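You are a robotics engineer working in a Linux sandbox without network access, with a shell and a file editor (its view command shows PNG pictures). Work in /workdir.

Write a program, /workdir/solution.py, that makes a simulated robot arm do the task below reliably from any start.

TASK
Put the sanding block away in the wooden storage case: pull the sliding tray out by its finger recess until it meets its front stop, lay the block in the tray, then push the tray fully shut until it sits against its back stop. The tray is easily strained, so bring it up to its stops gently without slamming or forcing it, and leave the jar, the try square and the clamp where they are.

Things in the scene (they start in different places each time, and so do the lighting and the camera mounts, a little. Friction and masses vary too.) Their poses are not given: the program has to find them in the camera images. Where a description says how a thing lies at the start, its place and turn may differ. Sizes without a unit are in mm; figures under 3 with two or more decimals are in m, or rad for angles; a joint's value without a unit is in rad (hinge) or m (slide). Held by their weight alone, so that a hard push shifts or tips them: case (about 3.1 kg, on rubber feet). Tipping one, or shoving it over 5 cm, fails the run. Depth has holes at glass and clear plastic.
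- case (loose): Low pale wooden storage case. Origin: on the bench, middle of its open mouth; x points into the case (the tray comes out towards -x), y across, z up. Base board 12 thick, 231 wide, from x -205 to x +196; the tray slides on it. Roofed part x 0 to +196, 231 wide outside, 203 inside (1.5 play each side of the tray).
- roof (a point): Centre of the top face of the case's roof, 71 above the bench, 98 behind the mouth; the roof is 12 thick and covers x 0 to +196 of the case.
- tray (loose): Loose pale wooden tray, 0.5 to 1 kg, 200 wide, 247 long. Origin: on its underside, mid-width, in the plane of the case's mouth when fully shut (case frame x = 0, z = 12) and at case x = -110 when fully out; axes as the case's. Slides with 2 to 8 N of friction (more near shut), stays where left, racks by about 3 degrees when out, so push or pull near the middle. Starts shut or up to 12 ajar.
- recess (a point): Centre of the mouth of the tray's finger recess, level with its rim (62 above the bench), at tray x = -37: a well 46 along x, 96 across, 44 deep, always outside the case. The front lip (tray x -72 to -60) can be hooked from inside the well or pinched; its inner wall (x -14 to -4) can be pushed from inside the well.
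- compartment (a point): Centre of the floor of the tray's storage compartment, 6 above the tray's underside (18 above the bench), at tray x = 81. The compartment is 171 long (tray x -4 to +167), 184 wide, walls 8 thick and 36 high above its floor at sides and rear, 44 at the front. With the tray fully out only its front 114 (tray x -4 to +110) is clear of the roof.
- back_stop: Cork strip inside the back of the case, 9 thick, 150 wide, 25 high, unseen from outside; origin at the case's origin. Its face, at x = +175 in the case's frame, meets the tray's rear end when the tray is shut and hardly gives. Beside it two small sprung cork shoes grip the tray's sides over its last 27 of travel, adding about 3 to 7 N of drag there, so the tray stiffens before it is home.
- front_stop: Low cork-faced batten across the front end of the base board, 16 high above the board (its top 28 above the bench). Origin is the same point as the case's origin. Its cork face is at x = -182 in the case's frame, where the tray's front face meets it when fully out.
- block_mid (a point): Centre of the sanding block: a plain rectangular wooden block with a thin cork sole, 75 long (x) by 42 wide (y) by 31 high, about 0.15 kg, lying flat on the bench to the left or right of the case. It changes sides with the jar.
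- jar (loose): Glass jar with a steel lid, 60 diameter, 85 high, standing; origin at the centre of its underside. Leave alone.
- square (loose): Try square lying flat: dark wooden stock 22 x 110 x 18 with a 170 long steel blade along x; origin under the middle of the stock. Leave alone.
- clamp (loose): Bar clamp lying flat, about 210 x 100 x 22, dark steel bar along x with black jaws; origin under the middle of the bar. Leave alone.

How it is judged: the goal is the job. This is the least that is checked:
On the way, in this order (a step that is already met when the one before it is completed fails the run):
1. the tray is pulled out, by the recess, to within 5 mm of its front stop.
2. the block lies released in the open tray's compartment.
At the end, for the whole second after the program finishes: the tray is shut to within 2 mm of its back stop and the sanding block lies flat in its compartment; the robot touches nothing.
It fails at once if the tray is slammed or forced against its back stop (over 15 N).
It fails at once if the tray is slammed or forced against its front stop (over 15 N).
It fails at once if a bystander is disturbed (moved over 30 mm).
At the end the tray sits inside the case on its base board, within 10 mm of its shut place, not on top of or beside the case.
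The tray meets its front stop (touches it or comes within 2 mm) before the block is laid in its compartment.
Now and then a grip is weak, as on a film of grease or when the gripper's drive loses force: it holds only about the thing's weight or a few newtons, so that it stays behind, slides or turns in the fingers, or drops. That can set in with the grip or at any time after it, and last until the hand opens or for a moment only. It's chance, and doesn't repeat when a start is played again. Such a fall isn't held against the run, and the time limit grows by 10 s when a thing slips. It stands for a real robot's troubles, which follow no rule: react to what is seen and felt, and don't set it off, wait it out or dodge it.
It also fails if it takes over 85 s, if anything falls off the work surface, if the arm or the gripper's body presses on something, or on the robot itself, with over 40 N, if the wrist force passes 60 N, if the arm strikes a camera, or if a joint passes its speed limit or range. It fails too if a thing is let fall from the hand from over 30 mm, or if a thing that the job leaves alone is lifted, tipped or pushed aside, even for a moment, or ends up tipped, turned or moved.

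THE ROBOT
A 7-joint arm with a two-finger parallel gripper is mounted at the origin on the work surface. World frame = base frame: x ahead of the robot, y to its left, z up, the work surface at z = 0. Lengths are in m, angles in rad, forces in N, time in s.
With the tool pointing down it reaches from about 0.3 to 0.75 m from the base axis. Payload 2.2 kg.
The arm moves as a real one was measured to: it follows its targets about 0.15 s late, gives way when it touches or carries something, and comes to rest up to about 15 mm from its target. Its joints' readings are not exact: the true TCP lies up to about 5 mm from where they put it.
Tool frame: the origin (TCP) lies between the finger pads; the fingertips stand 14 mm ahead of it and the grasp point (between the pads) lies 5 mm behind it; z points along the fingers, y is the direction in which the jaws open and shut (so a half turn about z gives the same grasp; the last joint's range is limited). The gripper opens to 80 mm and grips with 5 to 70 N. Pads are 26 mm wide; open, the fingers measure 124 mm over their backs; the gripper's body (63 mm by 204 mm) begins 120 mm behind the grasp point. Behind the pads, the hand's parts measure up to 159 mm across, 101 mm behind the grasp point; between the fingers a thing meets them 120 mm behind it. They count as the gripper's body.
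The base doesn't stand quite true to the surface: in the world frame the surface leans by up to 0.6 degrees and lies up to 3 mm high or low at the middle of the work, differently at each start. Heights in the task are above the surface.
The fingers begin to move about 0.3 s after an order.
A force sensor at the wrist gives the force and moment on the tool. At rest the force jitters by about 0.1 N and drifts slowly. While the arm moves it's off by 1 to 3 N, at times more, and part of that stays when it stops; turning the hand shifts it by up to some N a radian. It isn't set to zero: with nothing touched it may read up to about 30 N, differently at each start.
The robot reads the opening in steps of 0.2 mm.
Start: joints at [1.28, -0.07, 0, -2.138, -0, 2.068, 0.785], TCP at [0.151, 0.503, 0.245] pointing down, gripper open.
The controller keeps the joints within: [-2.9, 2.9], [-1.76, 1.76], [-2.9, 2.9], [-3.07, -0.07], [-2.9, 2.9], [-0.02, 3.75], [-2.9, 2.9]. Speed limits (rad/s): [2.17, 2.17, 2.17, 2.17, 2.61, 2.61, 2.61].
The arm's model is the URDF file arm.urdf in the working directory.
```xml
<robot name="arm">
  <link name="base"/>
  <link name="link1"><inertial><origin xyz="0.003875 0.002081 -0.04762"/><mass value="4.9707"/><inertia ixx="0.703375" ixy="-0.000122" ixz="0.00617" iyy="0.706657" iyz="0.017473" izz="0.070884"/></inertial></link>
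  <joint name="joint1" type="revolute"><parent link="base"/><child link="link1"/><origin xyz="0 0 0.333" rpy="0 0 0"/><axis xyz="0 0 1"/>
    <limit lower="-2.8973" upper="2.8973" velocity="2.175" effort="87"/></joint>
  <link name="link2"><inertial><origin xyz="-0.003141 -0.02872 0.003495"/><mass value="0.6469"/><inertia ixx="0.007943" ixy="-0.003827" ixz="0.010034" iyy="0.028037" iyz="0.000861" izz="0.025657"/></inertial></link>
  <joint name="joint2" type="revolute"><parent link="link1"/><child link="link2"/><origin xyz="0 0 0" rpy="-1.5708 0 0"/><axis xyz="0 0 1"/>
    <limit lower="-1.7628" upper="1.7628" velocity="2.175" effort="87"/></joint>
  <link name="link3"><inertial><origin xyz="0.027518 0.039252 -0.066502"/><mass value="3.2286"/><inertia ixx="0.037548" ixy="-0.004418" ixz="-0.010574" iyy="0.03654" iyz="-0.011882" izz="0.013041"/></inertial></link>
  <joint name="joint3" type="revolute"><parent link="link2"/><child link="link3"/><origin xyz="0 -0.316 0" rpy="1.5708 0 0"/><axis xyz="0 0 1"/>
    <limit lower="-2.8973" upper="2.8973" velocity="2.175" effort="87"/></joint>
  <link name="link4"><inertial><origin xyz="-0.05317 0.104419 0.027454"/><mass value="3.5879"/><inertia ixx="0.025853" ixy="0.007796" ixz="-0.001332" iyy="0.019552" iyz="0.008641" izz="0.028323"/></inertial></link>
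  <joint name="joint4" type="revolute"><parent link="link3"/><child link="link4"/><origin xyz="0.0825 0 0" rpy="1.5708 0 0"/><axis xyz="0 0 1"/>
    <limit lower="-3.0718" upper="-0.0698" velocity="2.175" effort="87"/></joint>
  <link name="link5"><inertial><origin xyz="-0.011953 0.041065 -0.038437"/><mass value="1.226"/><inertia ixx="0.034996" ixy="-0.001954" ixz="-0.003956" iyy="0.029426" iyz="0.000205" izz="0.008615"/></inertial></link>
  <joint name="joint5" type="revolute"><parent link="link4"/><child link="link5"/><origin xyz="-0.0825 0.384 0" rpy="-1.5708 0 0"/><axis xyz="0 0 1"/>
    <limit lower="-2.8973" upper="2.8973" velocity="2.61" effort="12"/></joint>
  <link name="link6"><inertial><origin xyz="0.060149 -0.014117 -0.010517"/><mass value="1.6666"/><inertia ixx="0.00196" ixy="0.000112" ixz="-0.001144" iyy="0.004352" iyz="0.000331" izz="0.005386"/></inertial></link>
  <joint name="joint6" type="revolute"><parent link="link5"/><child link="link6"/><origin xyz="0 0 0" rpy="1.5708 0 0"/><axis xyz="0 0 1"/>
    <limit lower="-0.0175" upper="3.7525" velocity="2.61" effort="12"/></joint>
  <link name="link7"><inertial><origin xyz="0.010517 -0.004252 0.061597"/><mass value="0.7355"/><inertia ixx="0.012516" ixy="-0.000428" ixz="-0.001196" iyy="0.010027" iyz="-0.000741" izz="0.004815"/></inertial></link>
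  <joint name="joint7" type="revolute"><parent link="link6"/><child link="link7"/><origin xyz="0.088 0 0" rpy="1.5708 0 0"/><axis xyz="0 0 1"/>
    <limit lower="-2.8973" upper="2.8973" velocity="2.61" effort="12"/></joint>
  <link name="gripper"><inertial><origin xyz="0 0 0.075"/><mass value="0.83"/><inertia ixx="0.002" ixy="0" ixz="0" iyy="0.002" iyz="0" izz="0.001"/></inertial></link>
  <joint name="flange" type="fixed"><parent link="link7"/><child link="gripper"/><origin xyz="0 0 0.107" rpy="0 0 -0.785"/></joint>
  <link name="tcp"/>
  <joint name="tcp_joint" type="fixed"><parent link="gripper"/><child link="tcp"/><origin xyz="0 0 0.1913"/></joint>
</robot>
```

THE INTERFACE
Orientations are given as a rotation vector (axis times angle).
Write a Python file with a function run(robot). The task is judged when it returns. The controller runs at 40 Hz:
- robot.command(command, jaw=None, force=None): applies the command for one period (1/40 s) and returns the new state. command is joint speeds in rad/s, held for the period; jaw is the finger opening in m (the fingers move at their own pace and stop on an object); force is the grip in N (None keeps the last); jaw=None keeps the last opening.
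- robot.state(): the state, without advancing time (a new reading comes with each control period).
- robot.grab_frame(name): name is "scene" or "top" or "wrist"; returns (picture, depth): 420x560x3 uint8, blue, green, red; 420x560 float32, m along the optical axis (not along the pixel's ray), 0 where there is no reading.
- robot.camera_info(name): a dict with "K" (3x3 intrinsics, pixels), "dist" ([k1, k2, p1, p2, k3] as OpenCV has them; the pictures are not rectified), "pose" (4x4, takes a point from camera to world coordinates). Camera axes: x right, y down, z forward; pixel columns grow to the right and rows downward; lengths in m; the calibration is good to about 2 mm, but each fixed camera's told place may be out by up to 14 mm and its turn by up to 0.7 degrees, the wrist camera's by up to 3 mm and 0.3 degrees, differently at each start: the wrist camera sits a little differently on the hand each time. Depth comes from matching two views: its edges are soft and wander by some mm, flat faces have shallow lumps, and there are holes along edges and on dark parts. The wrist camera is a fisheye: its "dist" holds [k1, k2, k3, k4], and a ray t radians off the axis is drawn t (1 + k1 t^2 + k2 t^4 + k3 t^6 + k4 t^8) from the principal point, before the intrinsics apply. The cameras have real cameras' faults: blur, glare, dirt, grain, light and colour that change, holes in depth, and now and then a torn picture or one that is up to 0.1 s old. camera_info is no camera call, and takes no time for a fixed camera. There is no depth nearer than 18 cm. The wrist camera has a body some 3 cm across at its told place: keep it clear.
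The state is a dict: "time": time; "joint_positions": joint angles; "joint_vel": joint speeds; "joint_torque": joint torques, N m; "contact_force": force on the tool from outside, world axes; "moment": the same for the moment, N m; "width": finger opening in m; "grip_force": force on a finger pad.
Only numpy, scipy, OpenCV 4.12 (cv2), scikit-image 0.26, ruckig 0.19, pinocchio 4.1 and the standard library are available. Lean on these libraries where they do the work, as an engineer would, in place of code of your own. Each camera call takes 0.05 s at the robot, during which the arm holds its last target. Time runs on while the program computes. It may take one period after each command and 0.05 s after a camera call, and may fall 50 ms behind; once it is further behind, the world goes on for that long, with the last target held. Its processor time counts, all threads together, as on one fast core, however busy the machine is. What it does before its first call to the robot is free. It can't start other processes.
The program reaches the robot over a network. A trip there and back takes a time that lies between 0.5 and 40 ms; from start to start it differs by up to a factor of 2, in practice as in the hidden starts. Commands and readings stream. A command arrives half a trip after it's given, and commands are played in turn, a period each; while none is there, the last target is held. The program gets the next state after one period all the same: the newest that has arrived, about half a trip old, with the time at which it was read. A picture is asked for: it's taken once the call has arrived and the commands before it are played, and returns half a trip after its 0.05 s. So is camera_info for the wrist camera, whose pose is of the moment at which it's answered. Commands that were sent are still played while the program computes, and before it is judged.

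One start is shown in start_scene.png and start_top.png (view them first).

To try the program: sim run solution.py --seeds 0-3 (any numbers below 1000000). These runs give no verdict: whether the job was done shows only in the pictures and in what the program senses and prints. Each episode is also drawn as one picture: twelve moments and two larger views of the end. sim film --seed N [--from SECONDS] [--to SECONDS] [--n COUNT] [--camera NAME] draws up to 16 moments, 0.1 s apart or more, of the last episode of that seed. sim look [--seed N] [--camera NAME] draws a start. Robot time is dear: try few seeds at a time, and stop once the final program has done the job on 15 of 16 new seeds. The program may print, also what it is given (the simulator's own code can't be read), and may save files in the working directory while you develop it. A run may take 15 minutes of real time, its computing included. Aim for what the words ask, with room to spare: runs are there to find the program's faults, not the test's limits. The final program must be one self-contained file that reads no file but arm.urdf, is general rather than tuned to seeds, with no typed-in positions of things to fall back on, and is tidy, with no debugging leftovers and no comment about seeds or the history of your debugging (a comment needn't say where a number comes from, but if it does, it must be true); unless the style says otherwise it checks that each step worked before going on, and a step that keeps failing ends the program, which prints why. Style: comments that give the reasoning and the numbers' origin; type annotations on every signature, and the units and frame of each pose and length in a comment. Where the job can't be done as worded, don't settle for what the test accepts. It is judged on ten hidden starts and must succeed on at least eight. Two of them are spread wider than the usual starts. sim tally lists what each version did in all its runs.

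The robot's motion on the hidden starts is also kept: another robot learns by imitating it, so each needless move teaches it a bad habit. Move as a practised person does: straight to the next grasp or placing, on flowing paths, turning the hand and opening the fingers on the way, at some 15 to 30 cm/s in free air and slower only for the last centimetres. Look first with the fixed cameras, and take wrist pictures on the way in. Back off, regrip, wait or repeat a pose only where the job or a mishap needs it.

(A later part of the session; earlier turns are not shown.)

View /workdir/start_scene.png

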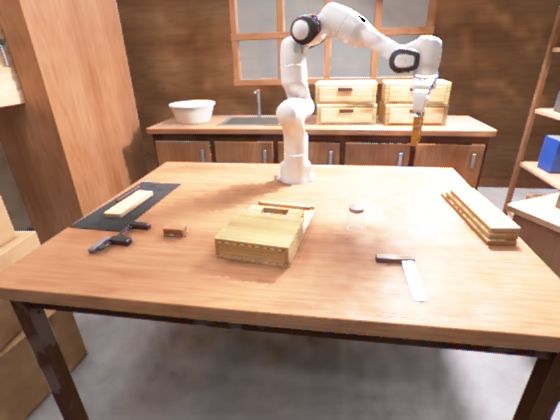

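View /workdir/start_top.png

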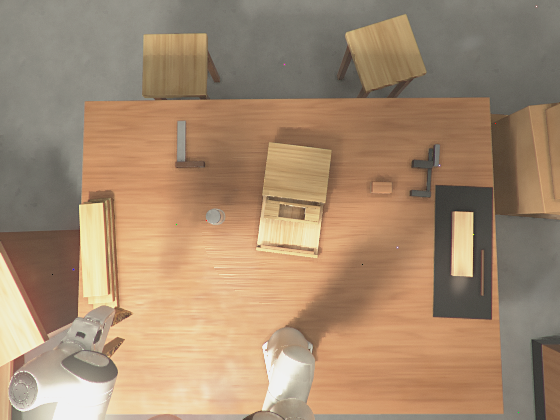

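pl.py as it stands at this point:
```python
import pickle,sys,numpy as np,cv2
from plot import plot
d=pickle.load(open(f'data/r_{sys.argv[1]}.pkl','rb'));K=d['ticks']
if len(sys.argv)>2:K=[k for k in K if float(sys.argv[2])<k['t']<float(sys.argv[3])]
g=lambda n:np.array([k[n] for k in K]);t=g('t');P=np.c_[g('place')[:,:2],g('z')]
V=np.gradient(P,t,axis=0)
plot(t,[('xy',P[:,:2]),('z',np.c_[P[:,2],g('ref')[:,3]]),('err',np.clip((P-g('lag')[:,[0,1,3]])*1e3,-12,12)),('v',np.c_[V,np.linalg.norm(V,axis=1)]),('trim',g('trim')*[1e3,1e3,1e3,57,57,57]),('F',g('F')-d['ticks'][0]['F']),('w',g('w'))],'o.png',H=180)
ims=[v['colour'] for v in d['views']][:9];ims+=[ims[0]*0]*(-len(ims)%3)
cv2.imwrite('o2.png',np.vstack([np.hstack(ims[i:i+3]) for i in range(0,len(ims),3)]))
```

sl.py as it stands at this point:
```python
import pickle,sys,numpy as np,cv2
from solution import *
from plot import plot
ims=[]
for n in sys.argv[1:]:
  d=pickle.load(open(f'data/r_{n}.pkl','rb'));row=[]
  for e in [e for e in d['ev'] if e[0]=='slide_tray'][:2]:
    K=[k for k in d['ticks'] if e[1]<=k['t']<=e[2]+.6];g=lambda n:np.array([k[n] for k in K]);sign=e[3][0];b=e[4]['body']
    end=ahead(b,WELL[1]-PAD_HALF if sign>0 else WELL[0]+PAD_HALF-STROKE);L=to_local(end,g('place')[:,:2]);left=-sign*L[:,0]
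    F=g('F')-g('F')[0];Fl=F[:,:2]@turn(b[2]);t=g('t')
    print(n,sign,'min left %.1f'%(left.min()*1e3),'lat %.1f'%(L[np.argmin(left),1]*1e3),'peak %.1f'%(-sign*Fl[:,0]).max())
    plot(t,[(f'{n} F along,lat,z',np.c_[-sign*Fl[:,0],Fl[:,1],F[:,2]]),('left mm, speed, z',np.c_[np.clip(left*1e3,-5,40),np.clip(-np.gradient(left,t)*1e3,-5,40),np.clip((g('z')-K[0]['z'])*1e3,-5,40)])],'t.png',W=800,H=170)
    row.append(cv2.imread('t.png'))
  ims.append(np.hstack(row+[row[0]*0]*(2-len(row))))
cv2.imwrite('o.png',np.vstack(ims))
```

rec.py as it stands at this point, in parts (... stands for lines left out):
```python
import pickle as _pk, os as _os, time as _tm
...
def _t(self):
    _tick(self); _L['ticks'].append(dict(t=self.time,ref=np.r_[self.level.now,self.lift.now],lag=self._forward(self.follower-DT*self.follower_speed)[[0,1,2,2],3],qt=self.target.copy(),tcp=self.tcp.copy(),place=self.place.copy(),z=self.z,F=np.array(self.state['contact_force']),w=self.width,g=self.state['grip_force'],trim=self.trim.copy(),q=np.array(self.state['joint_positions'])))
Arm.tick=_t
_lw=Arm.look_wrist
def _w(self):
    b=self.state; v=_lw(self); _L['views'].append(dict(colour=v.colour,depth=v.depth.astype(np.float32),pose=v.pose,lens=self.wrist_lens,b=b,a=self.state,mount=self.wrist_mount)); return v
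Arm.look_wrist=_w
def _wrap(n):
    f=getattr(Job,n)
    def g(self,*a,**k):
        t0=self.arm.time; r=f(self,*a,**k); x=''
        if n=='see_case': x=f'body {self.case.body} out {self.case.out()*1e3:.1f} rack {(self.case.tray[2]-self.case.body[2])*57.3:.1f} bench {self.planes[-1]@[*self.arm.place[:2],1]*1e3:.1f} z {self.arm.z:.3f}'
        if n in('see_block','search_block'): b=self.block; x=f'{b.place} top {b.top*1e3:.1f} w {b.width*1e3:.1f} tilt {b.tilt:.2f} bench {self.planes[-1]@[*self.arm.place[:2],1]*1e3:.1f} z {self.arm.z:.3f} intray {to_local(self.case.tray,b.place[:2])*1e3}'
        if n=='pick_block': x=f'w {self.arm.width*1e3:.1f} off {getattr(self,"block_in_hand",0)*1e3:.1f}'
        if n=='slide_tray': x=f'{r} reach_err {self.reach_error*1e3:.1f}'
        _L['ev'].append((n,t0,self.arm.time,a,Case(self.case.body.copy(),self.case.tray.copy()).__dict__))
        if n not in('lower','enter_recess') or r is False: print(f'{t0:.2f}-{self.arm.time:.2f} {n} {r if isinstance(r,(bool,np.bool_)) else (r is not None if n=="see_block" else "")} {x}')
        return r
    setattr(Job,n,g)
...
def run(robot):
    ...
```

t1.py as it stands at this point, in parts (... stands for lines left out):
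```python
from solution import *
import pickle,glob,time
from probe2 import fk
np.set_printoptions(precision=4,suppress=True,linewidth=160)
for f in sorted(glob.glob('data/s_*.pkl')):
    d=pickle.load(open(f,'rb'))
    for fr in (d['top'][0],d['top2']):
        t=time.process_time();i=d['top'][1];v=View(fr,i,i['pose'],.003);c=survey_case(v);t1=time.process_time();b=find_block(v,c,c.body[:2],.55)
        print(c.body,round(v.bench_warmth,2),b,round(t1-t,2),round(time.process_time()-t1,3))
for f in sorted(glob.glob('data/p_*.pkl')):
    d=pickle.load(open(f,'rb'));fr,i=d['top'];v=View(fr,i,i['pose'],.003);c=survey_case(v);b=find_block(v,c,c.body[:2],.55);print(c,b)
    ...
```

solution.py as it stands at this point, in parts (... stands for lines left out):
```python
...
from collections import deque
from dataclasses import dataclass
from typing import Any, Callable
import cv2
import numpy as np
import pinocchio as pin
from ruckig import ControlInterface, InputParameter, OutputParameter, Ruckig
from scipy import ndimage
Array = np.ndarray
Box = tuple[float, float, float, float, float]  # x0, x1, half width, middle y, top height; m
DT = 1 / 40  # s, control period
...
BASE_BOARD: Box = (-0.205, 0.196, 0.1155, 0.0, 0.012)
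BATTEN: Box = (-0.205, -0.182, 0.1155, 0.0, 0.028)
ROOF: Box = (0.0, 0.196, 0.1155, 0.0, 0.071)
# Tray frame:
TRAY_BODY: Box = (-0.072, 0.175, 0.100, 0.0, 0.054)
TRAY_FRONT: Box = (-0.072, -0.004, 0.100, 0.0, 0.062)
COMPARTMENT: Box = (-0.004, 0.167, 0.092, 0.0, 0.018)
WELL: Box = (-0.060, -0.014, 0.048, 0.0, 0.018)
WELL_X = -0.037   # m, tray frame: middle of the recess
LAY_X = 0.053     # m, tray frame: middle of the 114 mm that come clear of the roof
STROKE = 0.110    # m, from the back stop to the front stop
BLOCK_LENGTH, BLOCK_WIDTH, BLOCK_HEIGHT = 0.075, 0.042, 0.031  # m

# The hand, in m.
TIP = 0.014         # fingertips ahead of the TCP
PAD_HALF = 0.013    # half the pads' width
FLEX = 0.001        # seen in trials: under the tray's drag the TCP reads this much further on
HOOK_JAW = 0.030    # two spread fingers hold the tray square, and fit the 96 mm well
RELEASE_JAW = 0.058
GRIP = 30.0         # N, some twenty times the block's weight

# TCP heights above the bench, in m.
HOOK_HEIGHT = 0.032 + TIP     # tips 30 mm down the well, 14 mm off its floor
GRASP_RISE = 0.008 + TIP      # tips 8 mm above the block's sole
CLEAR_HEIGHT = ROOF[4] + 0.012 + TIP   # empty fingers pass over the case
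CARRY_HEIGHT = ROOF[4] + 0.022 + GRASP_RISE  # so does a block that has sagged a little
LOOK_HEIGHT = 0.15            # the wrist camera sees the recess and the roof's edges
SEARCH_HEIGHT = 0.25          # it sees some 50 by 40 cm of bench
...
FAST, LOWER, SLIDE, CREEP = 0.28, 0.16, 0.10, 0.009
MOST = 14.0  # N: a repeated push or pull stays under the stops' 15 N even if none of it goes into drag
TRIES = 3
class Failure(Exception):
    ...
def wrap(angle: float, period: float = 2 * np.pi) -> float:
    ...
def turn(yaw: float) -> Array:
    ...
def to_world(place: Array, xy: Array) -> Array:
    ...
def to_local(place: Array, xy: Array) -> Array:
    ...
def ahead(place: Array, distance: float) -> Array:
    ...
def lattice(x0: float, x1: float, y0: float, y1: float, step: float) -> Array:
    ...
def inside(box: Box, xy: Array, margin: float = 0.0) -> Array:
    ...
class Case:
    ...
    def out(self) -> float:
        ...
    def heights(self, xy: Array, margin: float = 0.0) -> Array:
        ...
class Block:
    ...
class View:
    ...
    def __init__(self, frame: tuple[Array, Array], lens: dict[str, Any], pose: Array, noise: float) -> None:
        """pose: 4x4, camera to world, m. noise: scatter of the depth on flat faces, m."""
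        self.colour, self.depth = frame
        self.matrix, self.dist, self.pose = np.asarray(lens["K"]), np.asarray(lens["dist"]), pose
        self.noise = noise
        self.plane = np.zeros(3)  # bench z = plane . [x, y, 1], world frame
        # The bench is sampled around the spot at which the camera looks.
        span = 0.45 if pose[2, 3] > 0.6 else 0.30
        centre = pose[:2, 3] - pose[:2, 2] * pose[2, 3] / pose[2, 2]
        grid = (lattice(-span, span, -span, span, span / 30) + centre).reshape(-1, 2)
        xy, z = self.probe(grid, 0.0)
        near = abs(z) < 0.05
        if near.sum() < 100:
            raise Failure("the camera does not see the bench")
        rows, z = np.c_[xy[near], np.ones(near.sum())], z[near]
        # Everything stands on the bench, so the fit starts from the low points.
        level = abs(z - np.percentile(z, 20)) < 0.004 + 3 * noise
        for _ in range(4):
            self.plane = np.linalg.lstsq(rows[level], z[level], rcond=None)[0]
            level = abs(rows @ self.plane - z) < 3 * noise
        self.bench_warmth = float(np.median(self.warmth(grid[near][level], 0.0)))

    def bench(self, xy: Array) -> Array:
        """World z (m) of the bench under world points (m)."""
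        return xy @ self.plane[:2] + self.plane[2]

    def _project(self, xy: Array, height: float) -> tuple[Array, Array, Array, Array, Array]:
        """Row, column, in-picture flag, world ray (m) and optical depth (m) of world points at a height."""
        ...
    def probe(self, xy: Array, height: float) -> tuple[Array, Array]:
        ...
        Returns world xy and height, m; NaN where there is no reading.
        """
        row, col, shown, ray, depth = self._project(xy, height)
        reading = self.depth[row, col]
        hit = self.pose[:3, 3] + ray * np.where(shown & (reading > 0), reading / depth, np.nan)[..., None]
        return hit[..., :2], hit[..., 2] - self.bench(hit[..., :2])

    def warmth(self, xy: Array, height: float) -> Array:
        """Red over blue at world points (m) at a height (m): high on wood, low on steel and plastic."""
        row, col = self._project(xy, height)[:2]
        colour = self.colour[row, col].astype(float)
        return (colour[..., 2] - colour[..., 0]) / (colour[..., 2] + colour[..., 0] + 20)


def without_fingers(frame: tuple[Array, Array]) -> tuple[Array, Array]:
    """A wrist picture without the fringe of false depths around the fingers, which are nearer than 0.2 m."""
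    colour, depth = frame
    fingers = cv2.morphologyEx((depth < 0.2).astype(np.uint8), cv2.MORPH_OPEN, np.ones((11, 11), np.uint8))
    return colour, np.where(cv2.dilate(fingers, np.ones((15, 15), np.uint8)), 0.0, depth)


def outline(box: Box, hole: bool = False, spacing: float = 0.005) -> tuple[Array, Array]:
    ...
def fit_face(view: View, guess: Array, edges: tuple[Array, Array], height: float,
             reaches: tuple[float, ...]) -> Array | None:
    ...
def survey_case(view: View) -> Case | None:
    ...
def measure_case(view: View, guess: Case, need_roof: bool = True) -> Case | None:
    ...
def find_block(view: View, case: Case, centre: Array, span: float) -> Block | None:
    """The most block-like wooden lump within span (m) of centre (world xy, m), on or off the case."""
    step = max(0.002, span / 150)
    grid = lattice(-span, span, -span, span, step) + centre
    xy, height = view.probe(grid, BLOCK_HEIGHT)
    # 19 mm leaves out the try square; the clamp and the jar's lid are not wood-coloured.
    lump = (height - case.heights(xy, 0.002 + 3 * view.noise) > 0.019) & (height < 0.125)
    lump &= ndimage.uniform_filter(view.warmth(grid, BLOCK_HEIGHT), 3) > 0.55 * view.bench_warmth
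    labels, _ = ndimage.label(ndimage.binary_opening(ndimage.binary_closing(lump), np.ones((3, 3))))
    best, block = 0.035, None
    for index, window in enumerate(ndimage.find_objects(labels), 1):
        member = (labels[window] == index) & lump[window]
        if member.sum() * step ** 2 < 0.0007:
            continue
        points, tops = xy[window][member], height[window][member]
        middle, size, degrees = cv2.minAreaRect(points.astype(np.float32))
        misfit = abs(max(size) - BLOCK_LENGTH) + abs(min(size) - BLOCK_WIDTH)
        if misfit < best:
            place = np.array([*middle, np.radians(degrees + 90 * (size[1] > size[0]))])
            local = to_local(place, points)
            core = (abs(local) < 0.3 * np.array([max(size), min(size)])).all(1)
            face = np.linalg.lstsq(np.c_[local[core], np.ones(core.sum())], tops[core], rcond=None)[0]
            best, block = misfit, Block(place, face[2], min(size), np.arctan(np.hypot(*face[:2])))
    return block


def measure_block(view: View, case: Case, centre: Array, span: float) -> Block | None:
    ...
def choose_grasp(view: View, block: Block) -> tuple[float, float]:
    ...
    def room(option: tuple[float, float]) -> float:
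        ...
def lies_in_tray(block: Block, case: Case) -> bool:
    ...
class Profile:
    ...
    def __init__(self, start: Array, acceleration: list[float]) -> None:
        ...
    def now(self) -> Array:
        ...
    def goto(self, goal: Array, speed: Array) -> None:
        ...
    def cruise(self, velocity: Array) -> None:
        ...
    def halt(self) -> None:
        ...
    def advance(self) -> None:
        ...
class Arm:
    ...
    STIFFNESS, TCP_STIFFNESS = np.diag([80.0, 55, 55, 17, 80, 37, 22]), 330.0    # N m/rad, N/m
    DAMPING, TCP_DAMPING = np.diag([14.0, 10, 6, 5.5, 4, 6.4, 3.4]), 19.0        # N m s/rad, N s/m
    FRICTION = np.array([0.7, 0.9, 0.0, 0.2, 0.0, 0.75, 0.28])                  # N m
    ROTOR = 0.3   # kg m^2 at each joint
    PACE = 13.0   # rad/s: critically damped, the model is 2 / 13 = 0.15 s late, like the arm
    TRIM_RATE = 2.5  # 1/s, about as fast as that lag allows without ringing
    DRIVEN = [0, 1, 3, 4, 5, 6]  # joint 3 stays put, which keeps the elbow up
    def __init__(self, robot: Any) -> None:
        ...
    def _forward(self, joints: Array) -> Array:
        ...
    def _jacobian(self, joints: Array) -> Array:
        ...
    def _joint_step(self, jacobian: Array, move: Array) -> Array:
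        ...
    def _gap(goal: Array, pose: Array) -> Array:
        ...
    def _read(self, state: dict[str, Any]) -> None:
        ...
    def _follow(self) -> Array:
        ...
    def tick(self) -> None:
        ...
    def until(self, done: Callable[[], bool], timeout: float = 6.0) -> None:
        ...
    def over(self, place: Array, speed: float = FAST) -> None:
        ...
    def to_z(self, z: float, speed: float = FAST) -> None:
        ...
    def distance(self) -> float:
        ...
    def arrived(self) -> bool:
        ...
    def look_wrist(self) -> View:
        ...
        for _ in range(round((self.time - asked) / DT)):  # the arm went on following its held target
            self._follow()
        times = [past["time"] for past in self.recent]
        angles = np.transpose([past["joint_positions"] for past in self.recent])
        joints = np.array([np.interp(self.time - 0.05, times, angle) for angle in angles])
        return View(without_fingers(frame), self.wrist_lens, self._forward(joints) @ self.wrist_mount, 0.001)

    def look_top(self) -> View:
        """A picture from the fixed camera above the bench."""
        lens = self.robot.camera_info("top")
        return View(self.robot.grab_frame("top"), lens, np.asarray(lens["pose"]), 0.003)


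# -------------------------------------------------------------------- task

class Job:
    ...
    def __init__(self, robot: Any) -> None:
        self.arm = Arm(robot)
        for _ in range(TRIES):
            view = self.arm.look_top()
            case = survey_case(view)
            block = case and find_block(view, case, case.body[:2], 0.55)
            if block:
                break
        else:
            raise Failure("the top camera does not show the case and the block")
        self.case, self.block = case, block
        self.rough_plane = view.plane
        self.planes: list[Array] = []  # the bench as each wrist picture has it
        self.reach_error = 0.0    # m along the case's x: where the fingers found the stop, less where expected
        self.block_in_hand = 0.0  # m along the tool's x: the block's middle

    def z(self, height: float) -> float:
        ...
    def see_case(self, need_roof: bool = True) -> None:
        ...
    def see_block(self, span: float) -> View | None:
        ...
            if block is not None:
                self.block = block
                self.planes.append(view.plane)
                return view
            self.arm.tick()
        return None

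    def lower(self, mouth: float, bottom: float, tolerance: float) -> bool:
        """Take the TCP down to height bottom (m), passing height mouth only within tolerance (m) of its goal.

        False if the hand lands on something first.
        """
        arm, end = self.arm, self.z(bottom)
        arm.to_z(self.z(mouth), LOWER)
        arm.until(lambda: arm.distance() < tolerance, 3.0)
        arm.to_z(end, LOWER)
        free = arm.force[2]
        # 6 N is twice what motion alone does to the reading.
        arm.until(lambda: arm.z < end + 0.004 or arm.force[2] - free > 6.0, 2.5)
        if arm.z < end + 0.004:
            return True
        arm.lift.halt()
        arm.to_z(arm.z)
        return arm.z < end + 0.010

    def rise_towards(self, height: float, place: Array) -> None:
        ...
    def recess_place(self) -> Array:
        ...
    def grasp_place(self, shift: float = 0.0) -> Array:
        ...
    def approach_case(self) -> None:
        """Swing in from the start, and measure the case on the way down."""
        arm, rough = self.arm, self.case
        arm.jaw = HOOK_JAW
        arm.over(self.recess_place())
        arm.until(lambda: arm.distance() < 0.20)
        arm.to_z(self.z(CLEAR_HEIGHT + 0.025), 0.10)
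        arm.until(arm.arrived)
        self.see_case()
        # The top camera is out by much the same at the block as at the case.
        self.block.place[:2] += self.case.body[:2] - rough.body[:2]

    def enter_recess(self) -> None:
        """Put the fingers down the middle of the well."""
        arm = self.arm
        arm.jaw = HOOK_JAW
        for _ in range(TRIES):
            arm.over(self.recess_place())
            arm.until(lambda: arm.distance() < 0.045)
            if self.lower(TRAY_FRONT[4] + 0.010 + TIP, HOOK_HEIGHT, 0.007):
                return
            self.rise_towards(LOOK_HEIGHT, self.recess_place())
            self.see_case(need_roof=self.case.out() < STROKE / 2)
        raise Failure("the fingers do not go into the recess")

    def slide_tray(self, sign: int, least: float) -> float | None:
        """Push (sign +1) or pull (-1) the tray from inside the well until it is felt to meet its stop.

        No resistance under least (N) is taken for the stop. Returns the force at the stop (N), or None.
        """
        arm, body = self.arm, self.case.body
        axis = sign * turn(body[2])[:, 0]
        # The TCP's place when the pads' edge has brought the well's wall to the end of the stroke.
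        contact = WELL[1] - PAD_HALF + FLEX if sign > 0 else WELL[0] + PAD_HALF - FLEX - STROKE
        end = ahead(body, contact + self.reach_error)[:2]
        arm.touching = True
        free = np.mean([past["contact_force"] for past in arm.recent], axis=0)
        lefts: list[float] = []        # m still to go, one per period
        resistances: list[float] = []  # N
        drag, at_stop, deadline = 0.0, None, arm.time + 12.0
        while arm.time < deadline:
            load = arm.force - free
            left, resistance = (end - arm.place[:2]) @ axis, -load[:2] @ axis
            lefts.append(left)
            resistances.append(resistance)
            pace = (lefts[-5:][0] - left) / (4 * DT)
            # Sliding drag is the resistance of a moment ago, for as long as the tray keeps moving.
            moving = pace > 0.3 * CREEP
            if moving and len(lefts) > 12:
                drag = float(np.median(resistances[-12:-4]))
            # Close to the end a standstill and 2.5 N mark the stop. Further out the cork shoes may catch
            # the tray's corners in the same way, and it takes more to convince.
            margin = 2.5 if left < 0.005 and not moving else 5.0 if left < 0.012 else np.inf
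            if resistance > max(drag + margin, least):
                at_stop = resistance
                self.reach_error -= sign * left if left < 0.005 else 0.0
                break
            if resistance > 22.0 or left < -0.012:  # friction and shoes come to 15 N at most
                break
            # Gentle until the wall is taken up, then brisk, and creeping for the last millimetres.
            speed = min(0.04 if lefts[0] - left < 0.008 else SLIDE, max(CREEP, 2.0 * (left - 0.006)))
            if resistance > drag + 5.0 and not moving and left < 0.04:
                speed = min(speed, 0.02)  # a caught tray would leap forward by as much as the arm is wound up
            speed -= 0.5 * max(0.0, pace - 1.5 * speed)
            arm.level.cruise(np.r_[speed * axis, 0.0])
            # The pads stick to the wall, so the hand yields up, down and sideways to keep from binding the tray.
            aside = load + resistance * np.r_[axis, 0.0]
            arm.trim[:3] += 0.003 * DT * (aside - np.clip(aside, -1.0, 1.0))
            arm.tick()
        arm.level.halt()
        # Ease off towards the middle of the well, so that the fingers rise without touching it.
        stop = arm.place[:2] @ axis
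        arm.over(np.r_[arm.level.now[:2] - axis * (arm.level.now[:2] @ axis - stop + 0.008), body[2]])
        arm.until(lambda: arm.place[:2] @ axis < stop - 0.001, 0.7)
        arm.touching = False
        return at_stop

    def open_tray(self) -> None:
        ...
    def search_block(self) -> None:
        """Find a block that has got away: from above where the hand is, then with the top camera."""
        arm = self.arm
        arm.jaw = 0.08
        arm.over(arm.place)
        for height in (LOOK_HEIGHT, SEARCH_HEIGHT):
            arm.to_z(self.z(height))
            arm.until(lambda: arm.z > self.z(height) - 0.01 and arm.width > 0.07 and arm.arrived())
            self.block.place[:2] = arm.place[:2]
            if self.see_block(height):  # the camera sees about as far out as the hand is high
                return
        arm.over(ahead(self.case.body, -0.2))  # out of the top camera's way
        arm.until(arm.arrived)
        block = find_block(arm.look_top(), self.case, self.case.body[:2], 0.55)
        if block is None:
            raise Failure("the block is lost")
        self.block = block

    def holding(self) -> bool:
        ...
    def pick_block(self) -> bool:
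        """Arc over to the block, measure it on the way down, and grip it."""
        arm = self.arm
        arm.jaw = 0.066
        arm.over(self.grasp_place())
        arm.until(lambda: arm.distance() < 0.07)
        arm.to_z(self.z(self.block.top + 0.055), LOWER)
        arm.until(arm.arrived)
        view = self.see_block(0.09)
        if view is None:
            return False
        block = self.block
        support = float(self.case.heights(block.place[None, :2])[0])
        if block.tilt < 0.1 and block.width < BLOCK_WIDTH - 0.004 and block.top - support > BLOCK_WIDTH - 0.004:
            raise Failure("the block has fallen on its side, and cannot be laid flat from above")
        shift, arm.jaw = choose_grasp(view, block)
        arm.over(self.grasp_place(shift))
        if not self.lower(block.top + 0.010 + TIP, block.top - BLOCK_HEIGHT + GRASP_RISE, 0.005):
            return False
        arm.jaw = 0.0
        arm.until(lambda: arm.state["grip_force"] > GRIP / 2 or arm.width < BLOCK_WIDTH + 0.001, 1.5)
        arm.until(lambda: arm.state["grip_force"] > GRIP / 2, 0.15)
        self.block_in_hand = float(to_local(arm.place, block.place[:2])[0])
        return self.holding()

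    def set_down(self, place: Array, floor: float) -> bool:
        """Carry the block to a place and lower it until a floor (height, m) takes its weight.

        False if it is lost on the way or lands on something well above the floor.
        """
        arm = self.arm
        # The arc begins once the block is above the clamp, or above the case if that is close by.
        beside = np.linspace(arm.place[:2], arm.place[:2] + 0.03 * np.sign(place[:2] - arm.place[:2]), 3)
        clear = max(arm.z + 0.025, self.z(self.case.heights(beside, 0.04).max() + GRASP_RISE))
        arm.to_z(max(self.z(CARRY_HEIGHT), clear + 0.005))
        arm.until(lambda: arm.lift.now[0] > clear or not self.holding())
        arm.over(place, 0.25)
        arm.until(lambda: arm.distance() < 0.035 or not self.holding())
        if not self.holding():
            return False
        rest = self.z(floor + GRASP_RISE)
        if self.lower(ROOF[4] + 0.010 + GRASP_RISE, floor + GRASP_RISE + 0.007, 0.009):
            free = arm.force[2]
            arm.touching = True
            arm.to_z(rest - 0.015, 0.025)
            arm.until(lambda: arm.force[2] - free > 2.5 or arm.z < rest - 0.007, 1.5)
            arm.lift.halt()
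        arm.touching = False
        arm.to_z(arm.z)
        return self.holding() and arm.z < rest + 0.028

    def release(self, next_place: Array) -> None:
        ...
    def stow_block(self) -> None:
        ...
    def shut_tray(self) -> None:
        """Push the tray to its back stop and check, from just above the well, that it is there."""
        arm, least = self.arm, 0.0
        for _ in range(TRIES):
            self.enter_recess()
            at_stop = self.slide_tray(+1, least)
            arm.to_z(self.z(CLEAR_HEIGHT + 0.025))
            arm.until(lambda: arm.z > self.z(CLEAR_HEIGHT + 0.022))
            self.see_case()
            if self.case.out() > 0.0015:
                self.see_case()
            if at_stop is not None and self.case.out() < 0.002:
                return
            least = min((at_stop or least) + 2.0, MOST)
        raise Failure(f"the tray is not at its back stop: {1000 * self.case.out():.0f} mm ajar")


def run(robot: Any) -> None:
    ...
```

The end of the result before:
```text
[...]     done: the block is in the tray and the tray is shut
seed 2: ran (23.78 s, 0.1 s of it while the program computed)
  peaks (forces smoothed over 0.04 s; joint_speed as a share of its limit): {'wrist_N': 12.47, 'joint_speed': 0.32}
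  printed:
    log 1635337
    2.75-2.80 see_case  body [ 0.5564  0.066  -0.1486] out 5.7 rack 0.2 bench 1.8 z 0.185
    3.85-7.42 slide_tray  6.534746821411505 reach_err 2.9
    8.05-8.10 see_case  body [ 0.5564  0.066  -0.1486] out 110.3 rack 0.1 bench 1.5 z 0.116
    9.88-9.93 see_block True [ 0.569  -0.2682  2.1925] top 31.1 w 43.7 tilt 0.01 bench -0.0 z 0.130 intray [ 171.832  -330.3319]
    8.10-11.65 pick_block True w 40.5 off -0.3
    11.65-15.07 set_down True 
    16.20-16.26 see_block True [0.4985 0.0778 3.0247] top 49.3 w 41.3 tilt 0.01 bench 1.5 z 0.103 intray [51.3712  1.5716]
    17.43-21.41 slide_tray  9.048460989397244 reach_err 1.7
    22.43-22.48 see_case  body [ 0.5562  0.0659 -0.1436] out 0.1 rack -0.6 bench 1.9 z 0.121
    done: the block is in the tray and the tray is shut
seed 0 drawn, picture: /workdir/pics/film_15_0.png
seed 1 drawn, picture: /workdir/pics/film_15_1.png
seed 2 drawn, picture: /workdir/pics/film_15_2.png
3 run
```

```bash
cd /workdir; sed -i 's/WELL\[1\]-PAD_HALF if/WELL[1]-PAD_HALF+FLEX if/; s/PAD_HALF-STROKE/PAD_HALF-FLEX-STROKE/' sl.py; python3 sl.py 1635338 1635345 1635337; cp o.png o3.png; python3 pl.py 1635338
```

View /workdir/o.png

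View /workdir/o3.png

View /workdir/o2.png

```text
1635338 -1 min left 2.9 lat 0.9 peak 5.9
1635338 1 min left -1.0 lat -0.4 peak 11.9
1635345 -1 min left 2.2 lat -0.0 peak 5.8
1635345 1 min left -0.6 lat -1.7 peak 8.6
1635337 -1 min left 2.9 lat -0.8 peak 7.2
1635337 1 min left -1.7 lat 2.7 peak 12.9
```

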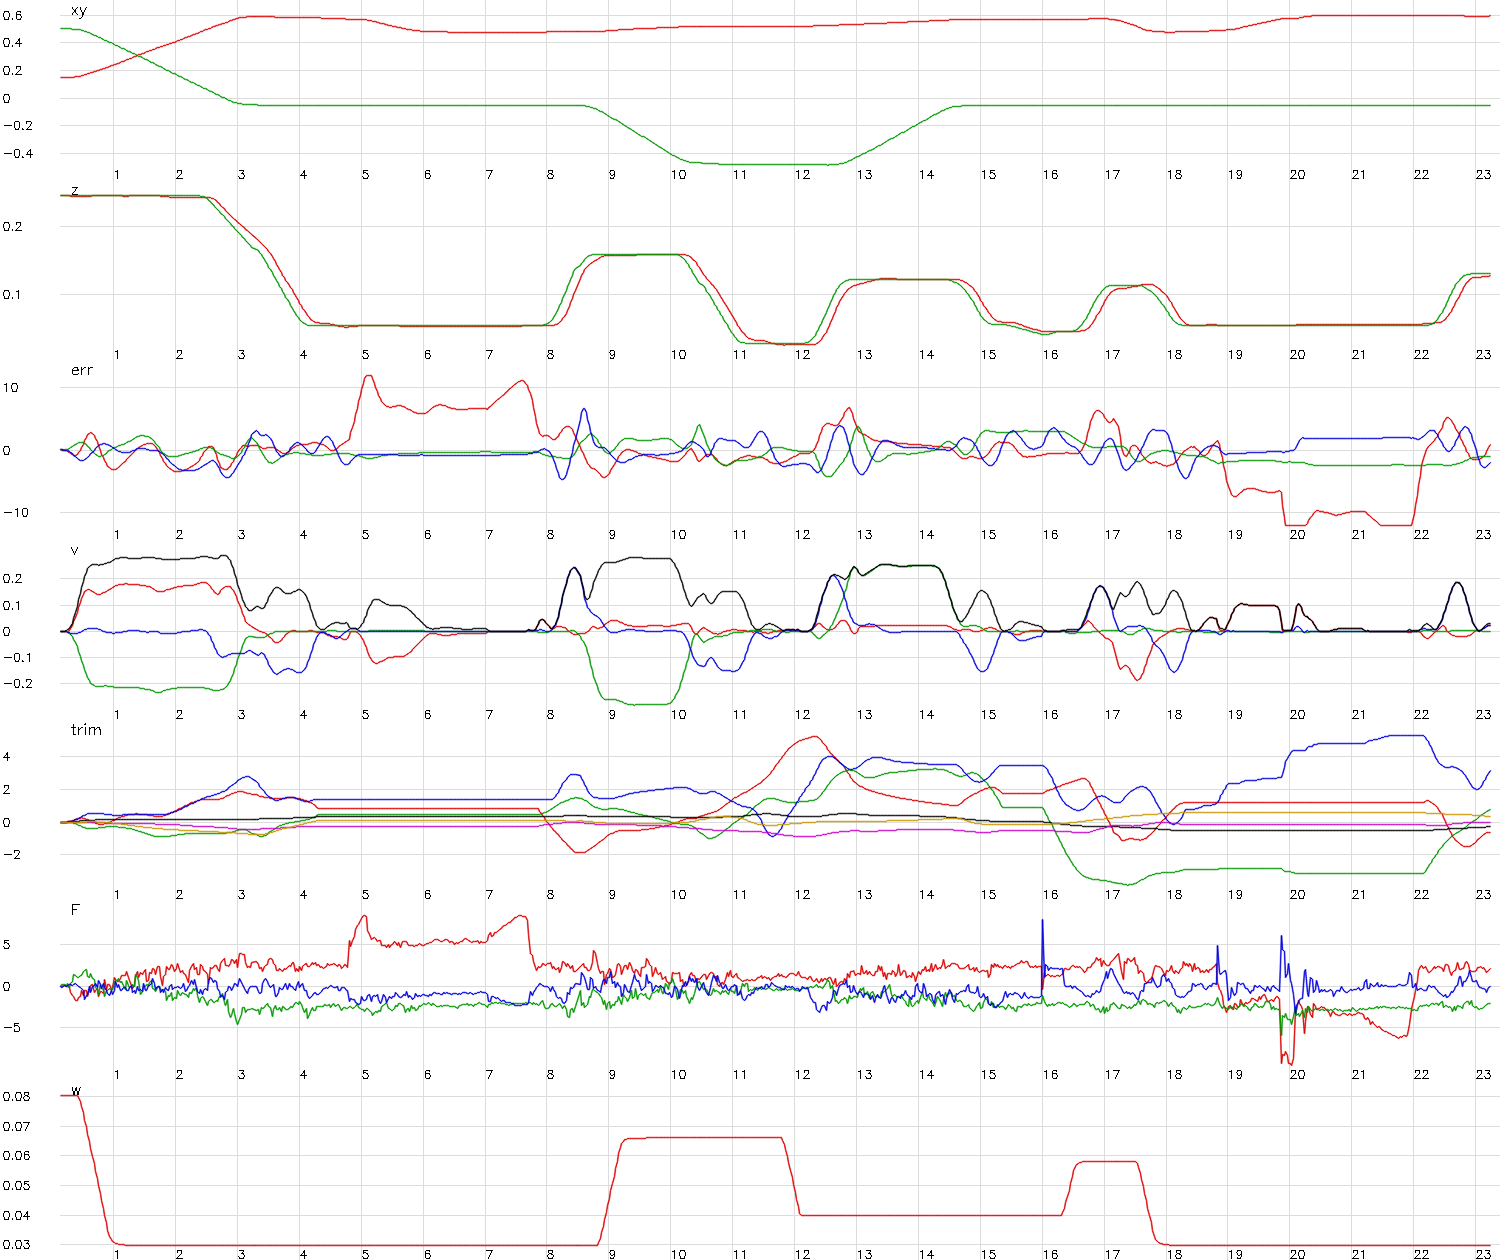

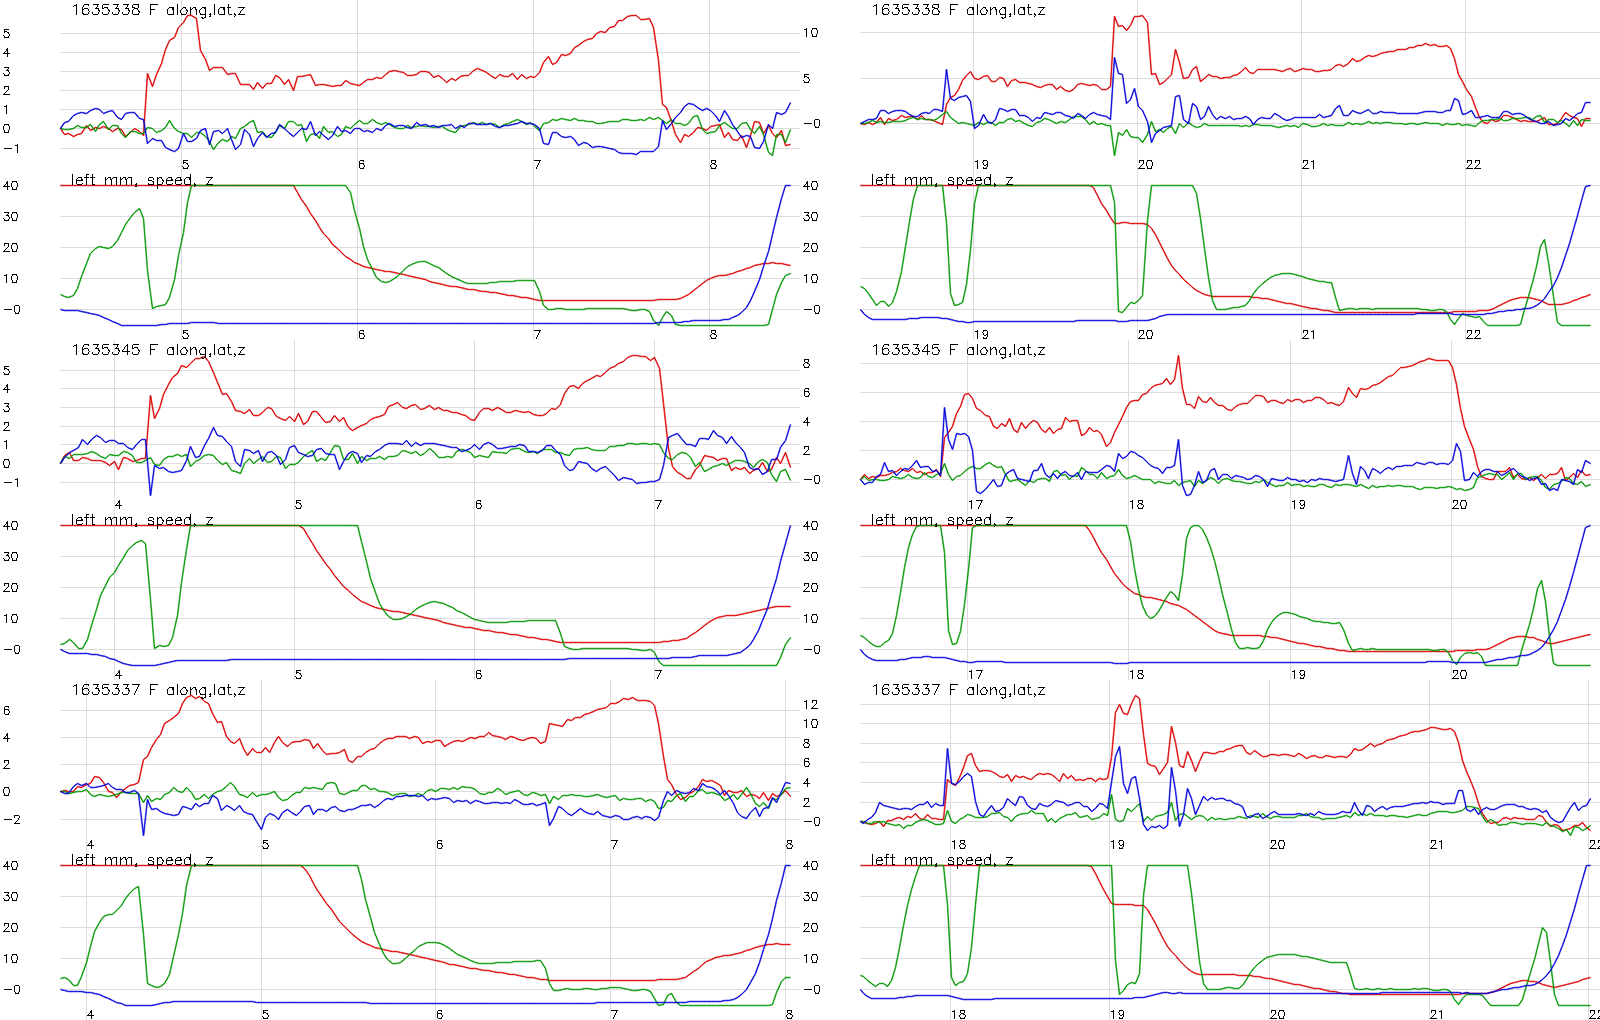

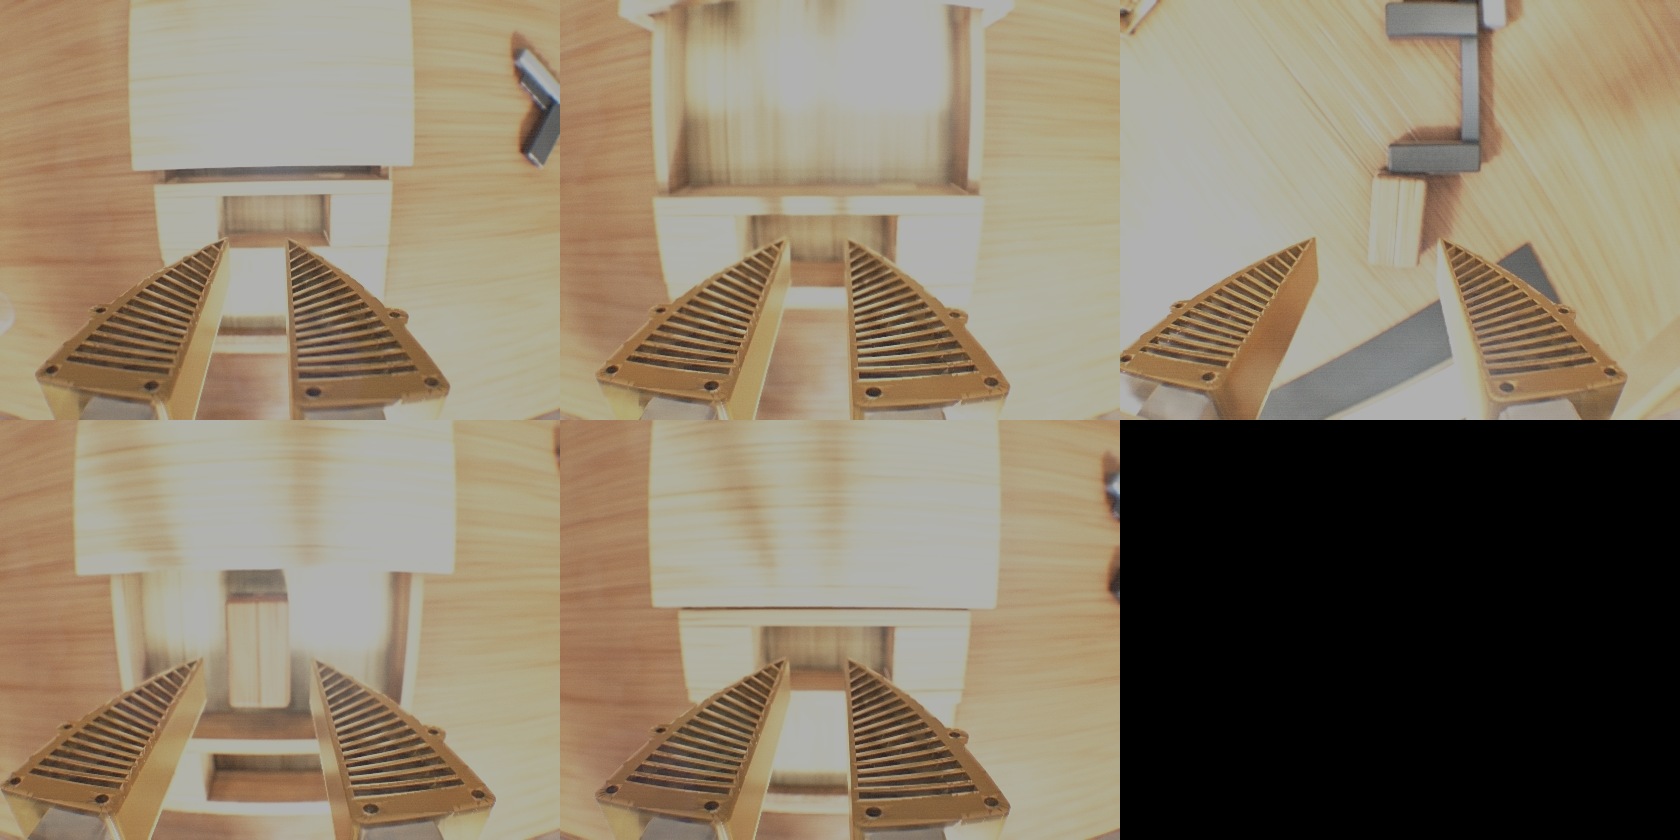

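```bash
cd /workdir; python3 - <<'E'
s=open('solution.py').read()
def rep(a,b):
    global s
    assert s.count(a)==1,(s.count(a),a)
    s=s.replace(a,b)
rep("FLEX = 0.001        # seen in trials: under the tray's drag the TCP reads this much further on\n","")
rep("WELL[1] - PAD_HALF + FLEX if sign > 0 else WELL[0] + PAD_HALF - FLEX - STROKE","WELL[1] - PAD_HALF if sign > 0 else WELL[0] + PAD_HALF - STROKE")
rep("STROKE = 0.110    # m, from the back stop to the front stop\n","STROKE = 0.110    # m, from the back stop to the front stop\nSHOES = 0.027     # m before the back stop, where the cork shoes take hold\n")
rep("BLOCK_LENGTH, BLOCK_WIDTH, BLOCK_HEIGHT = 0.075, 0.042, 0.031  # m\n","BLOCK_LENGTH, BLOCK_WIDTH, BLOCK_HEIGHT = 0.075, 0.042, 0.031  # m\nCLAMP_HEIGHT = 0.022  # m\n")
a=s.index("        span = 0.45 if pose"); b=s.index("    def bench(self")
s=s[:a]+'''        distance = -pose[2, 3] / pose[2, 2]
        span = min(0.45, 0.9 * distance)
        grid = (lattice(-span, span, -span, span, span / 30) + pose[:2, 3] + distance * pose[:2, 2]).reshape(-1, 2)
        xy, z = self.probe(grid, 0.0)
        near = abs(z) < 0.05
        self.bench_colour = np.zeros(3)
        if near.sum() > 100:  # otherwise the picture is spoilt, and nothing will be found in it
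            rows, z = np.c_[xy[near], np.ones(near.sum())], z[near]
            # Everything stands on the bench, so the fit starts from the low points.
            level = abs(z - np.percentile(z, 20)) < 0.004 + 3 * noise
            for _ in range(4):
                self.plane = np.linalg.lstsq(rows[level], z[level], rcond=None)[0]
                level = abs(rows @ self.plane - z) < 3 * noise
            self.bench_colour = np.median(self.colour[self._project(grid[near][level], 0.0)[:2]], axis=0)

'''+s[b:]
a=s.index("    def warmth(self"); b=s.index("def without_fingers")
s=s[:a]+'''    def grey(self, xy: Array, height: float) -> Array:
        """Which world points (m) at a height (m) are darker and far less red than the bench: not wood."""
        colour = cv2.blur(self.colour, (2, 2))[self._project(xy, height)[:2]].astype(float)
        warmth, bench_warmth = ((c[..., 2] - c[..., 0]) / (c[..., 2] + c[..., 0] + 20)
                                for c in (colour, self.bench_colour))
        return (warmth < 0.55 * bench_warmth) & (colour[..., 2] < 0.9 * self.bench_colour[2])


'''+s[b:]
a=s.index("    # 19 mm leaves out"); b=s.index("    labels, _ =")
s=s[:a]+'''    proud = height - case.heights(xy, 0.002 + 3 * view.noise)
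    least = BLOCK_HEIGHT - 0.003 - 3 * view.noise
    lump = (proud > least) & (proud < 0.065)  # the jar is taller
    if least < CLAMP_HEIGHT:  # too coarse a depth to tell the clamp from the block, which may touch it
        lump &= ~view.grey(grid, BLOCK_HEIGHT)
'''+s[b:]
rep("The most block-like wooden lump","The most block-like lump")
rep('''        if misfit < best:
            place = np.array([*middle, np.radians(degrees + 90 * (size[1] > size[0]))])
            local = to_local(place, points)
            core = (abs(local) < 0.3 * np.array([max(size), min(size)])).all(1)
''','''        place = np.array([*middle, np.radians(degrees + 90 * (size[1] > size[0]))])
        local = to_local(place, points)
        core = (abs(local) < 0.3 * np.array([max(size), min(size)])).all(1)
        if misfit < best and core.sum() > 8:
''')
rep('''    def look_top(self) -> View:
        """A picture from the fixed camera above the bench."""
        lens = self.robot.camera_info("top")
        return View(self.robot.grab_frame("top"), lens''','''    def look_fixed(self, name: str) -> View:
        """A picture from one of the fixed cameras."""
        lens = self.robot.camera_info(name)
        return View(self.robot.grab_frame(name), lens''')
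rep('''        for _ in range(TRIES):
            view = self.arm.look_top()''','''        for name in ("top", "top", "scene", "top", "scene"):  # glare or dirt may hide the block from one of them
            view = self.arm.look_fixed(name)''')
rep("the top camera does not show the case","the fixed cameras do not show the case")
rep("arm.look_top()",'arm.look_fixed("top")')
rep("arm.distance() < 0.20)","arm.distance() < 0.28)")
# slide
a=s.index("            # Close to the end a standstill"); b=s.index("            speed -= 0.5")
s=s[:a]+'''            # Close to the end a standstill and 2.5 N mark the stop. Further out the cork shoes may catch
            # the tray's corners in the same way, and it takes more to convince.
            margin = 2.5 if left < close and not moving else 5.0 if left < close + 0.006 else np.inf
            if resistance > max(drag + margin, least):
                at_stop = resistance
                self.reach_error -= sign * left if left < close else 0.0
                break
            if resistance > 22.0 or left < -0.012:  # friction and shoes come to 15 N at most
                break
            # Gentle until the wall is taken up, then brisk, and creeping for the last millimetres.
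            speed = min(0.045 if lefts[0] - left < 0.008 else SLIDE, max(CREEP, 2.0 * (left - 0.006)))
            if sign > 0:  # a tray caught by the shoes leaps on by as much as the arm has wound up meanwhile
                speed = min(speed, max(0.022 if moving else 0.016, 2.2 * (left - SHOES)))
'''+s[b:]
rep("        arm.touching = True\n        free = np.mean","        close = 0.004 if sign > 0 else 0.008  # m, how well that is known: by touch once the tray has been out\n        arm.touching = True\n        free = np.mean")
rep("stop + 0.008), body","stop + 0.010), body")
rep("arm.z > self.z(CLEAR_HEIGHT + 0.022))","arm.lift.now[0] > arm.lift.goal[0] - 1e-4 and arm.z > self.z(CLEAR_HEIGHT + 0.015))")
rep("tolerance: float) -> bool:\n        \"\"\"Take the TCP","tolerance: float, grip: bool = False) -> bool:\n        \"\"\"Take the TCP")
rep('''        arm.until(lambda: arm.z < end + 0.004 or arm.force[2] - free > 6.0, 2.5)
        if arm.z < end + 0.004:
            return True
''','''        arm.until(lambda: arm.z < end + 0.016 or arm.force[2] - free > 6.0, 2.5)
        if grip and arm.z < end + 0.016:  # the fingers take 0.3 s to start, by when the hand is down
            arm.jaw = 0.0
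        arm.until(lambda: arm.z < end + 0.004 or arm.force[2] - free > 6.0, 1.0)
        if arm.z < end + 0.004:
            return True
''')
rep("GRASP_RISE, 0.005):\n            return False\n        arm.jaw = 0.0\n","GRASP_RISE, 0.005, grip=True):\n            return False\n")
rep("floor + GRASP_RISE + 0.007","floor + GRASP_RISE + 0.004")
open('solution.py','w').write(s)
r=open('rec.py').read()
r=r.replace("def _wrap(n)","""_lf=Arm.look_fixed
def _f(self,n):
    v=_lf(self,n); _L.setdefault('fixed',[]).append(((v.colour,v.depth),self.robot.camera_info(n)));
    if len(_L['fixed'])>1: print('fixed look',n)
    return v
Arm.look_fixed=_f
def _wrap(n)""")
open('rec.py','w').write(r)
E
sed -i 's/+FLEX//; s/-FLEX//' sl.py
cat > t1.py <<'E'
from solution import *
import pickle,glob,time
np.set_printoptions(precision=3,suppress=True,linewidth=160)
for f in sorted(glob.glob('data/s_*.pkl')):
    d=pickle.load(open(f,'rb'))
    for fr,i in (d['top'],(d['top2'],d['top'][1]),d['scene']):
        v=View(fr,i,i['pose'],.003);c=survey_case(v);b=c and find_block(v,c,c.body[:2],.55)
        hole=ndimage.binary_opening(fr[1][100:300,130:450]==0,np.ones((5,5)));l,n=ndimage.label(hole)
        print(c and c.body,b and (b.place,round(b.top,3),round(b.width,3)),np.array(ndimage.center_of_mass(hole,l,range(1,n+1))).round().tolist()[:4])
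    print()
E
python3 t1.py
```

```text
[ 0.52  -0.005  0.052] (array([ 0.415, -0.284,  1.847]), np.float64(0.03), 0.04) [[100.0, 87.0]]
[0.52 0.   0.  ] (array([ 0.413, -0.284,  1.578]), np.float64(0.031), 0.044) [[100.0, 87.0]]
[0.535 0.01  0.   ] (array([ 0.415, -0.281,  0.279]), np.float64(0.028), 0.068) [[2.0, 141.0], [3.0, 179.0], [20.0, 280.0], [32.0, 310.0]]

[ 0.57   0.07  -0.157] (array([ 0.58 , -0.264,  2.034]), np.float64(0.03), 0.041) [[3.0, 174.0], [121.0, 70.0], [176.0, 281.0]]
[ 0.57   0.07  -0.157] (array([ 0.583, -0.263,  2.194]), np.float64(0.029), 0.04) [[122.0, 70.0], [181.0, 226.0]]
[ 0.565  0.075 -0.209] (array([ 0.569, -0.26 ,  1.515]), np.float64(0.031), 0.064) [[4.0, 143.0], [19.0, 281.0], [12.0, 174.0], [29.0, 37.0]]

[0.525 0.08  0.157] (array([0.382, 0.333, 2.42 ]), np.float64(0.03), 0.043) [[6.0, 124.0], [8.0, 46.0], [121.0, 225.0]]
[0.525 0.075 0.209] (array([0.381, 0.334, 2.475]), np.float64(0.032), 0.04) [[121.0, 225.0], [169.0, 74.0]]
[0.55  0.065 0.157] (array([ 0.434, -0.02 ,  0.306]), np.float64(0.044), 0.056) [[5.0, 115.0], [5.0, 133.0], [4.0, 235.0], [19.0, 273.0]]

[ 0.635 -0.055 -0.052] (array([ 0.53 , -0.475,  0.962]), np.float64(0.03), 0.046) [[128.0, 63.0]]
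[ 0.635 -0.055 -0.052] (array([ 0.527, -0.475,  0.989]), np.float64(0.03), 0.046) [[128.0, 63.0]]
[ 0.63  -0.055  0.   ] None [[4.0, 140.0], [2.0, 280.0], [4.0, 180.0], [4.0, 113.0]]

[ 0.64  -0.035 -0.105] (array([ 0.554, -0.325,  0.654]), np.float64(0.032), 0.053) [[125.0, 85.0], [141.0, 317.0]]
[ 0.64  -0.035 -0.105] (array([ 0.557, -0.321,  0.611]), np.float64(0.031), 0.05) [[2.0, 42.0], [2.0, 58.0]]
[ 0.66  -0.04  -0.105] (array([ 0.532, -0.079,  0.166]), np.float64(0.046), 0.041) [[5.0, 143.0], [4.0, 283.0], [8.0, 94.0], [7.0, 246.0]]

[ 0.605  0.105 -0.157] (array([0.558, 0.313, 1.314]), np.float64(0.031), 0.039) [[6.0, 66.0], [124.0, 231.0]]
[ 0.605  0.105 -0.157] (array([0.557, 0.315, 1.325]), np.float64(0.033), 0.039) [[6.0, 62.0], [6.0, 69.0], [124.0, 231.0]]
[ 0.625  0.1   -0.157] (array([0.555, 0.309, 1.296]), np.float64(0.027), 0.058) [[4.0, 174.0], [3.0, 269.0], [12.0, 133.0], [29.0, 269.0]]

[ 0.61  -0.07  -0.052] (array([ 0.547, -0.396,  1.893]), np.float64(0.029), 0.045) [[2.0, 50.0], [4.0, 295.0]]
[ 0.61  -0.065 -0.052] (array([ 0.549, -0.395,  1.931]), np.float64(0.031), 0.039) [[2.0, 12.0], [2.0, 57.0], [111.0, 83.0]]
[ 0.635 -0.07   0.   ] (array([ 0.556, -0.391,  1.795]), np.float64(0.028), 0.068) [[2.0, 274.0], [2.0, 290.0], [6.0, 135.0], [6.0, 175.0]]

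[ 0.645 -0.015 -0.105] (array([0.438, 0.355, 0.855]), np.float64(0.032), 0.046) [[4.0, 226.0], [5.0, 247.0], [133.0, 243.0]]
[ 0.645 -0.015 -0.105] (array([0.439, 0.353, 1.068]), np.float64(0.031), 0.045) [[133.0, 243.0]]
[ 0.655 -0.005 -0.105] (array([0.43 , 0.369, 1.1  ]), np.float64(0.028), 0.07) [[5.0, 141.0], [16.0, 282.0], [14.0, 172.0], [19.0, 293.0]]
```

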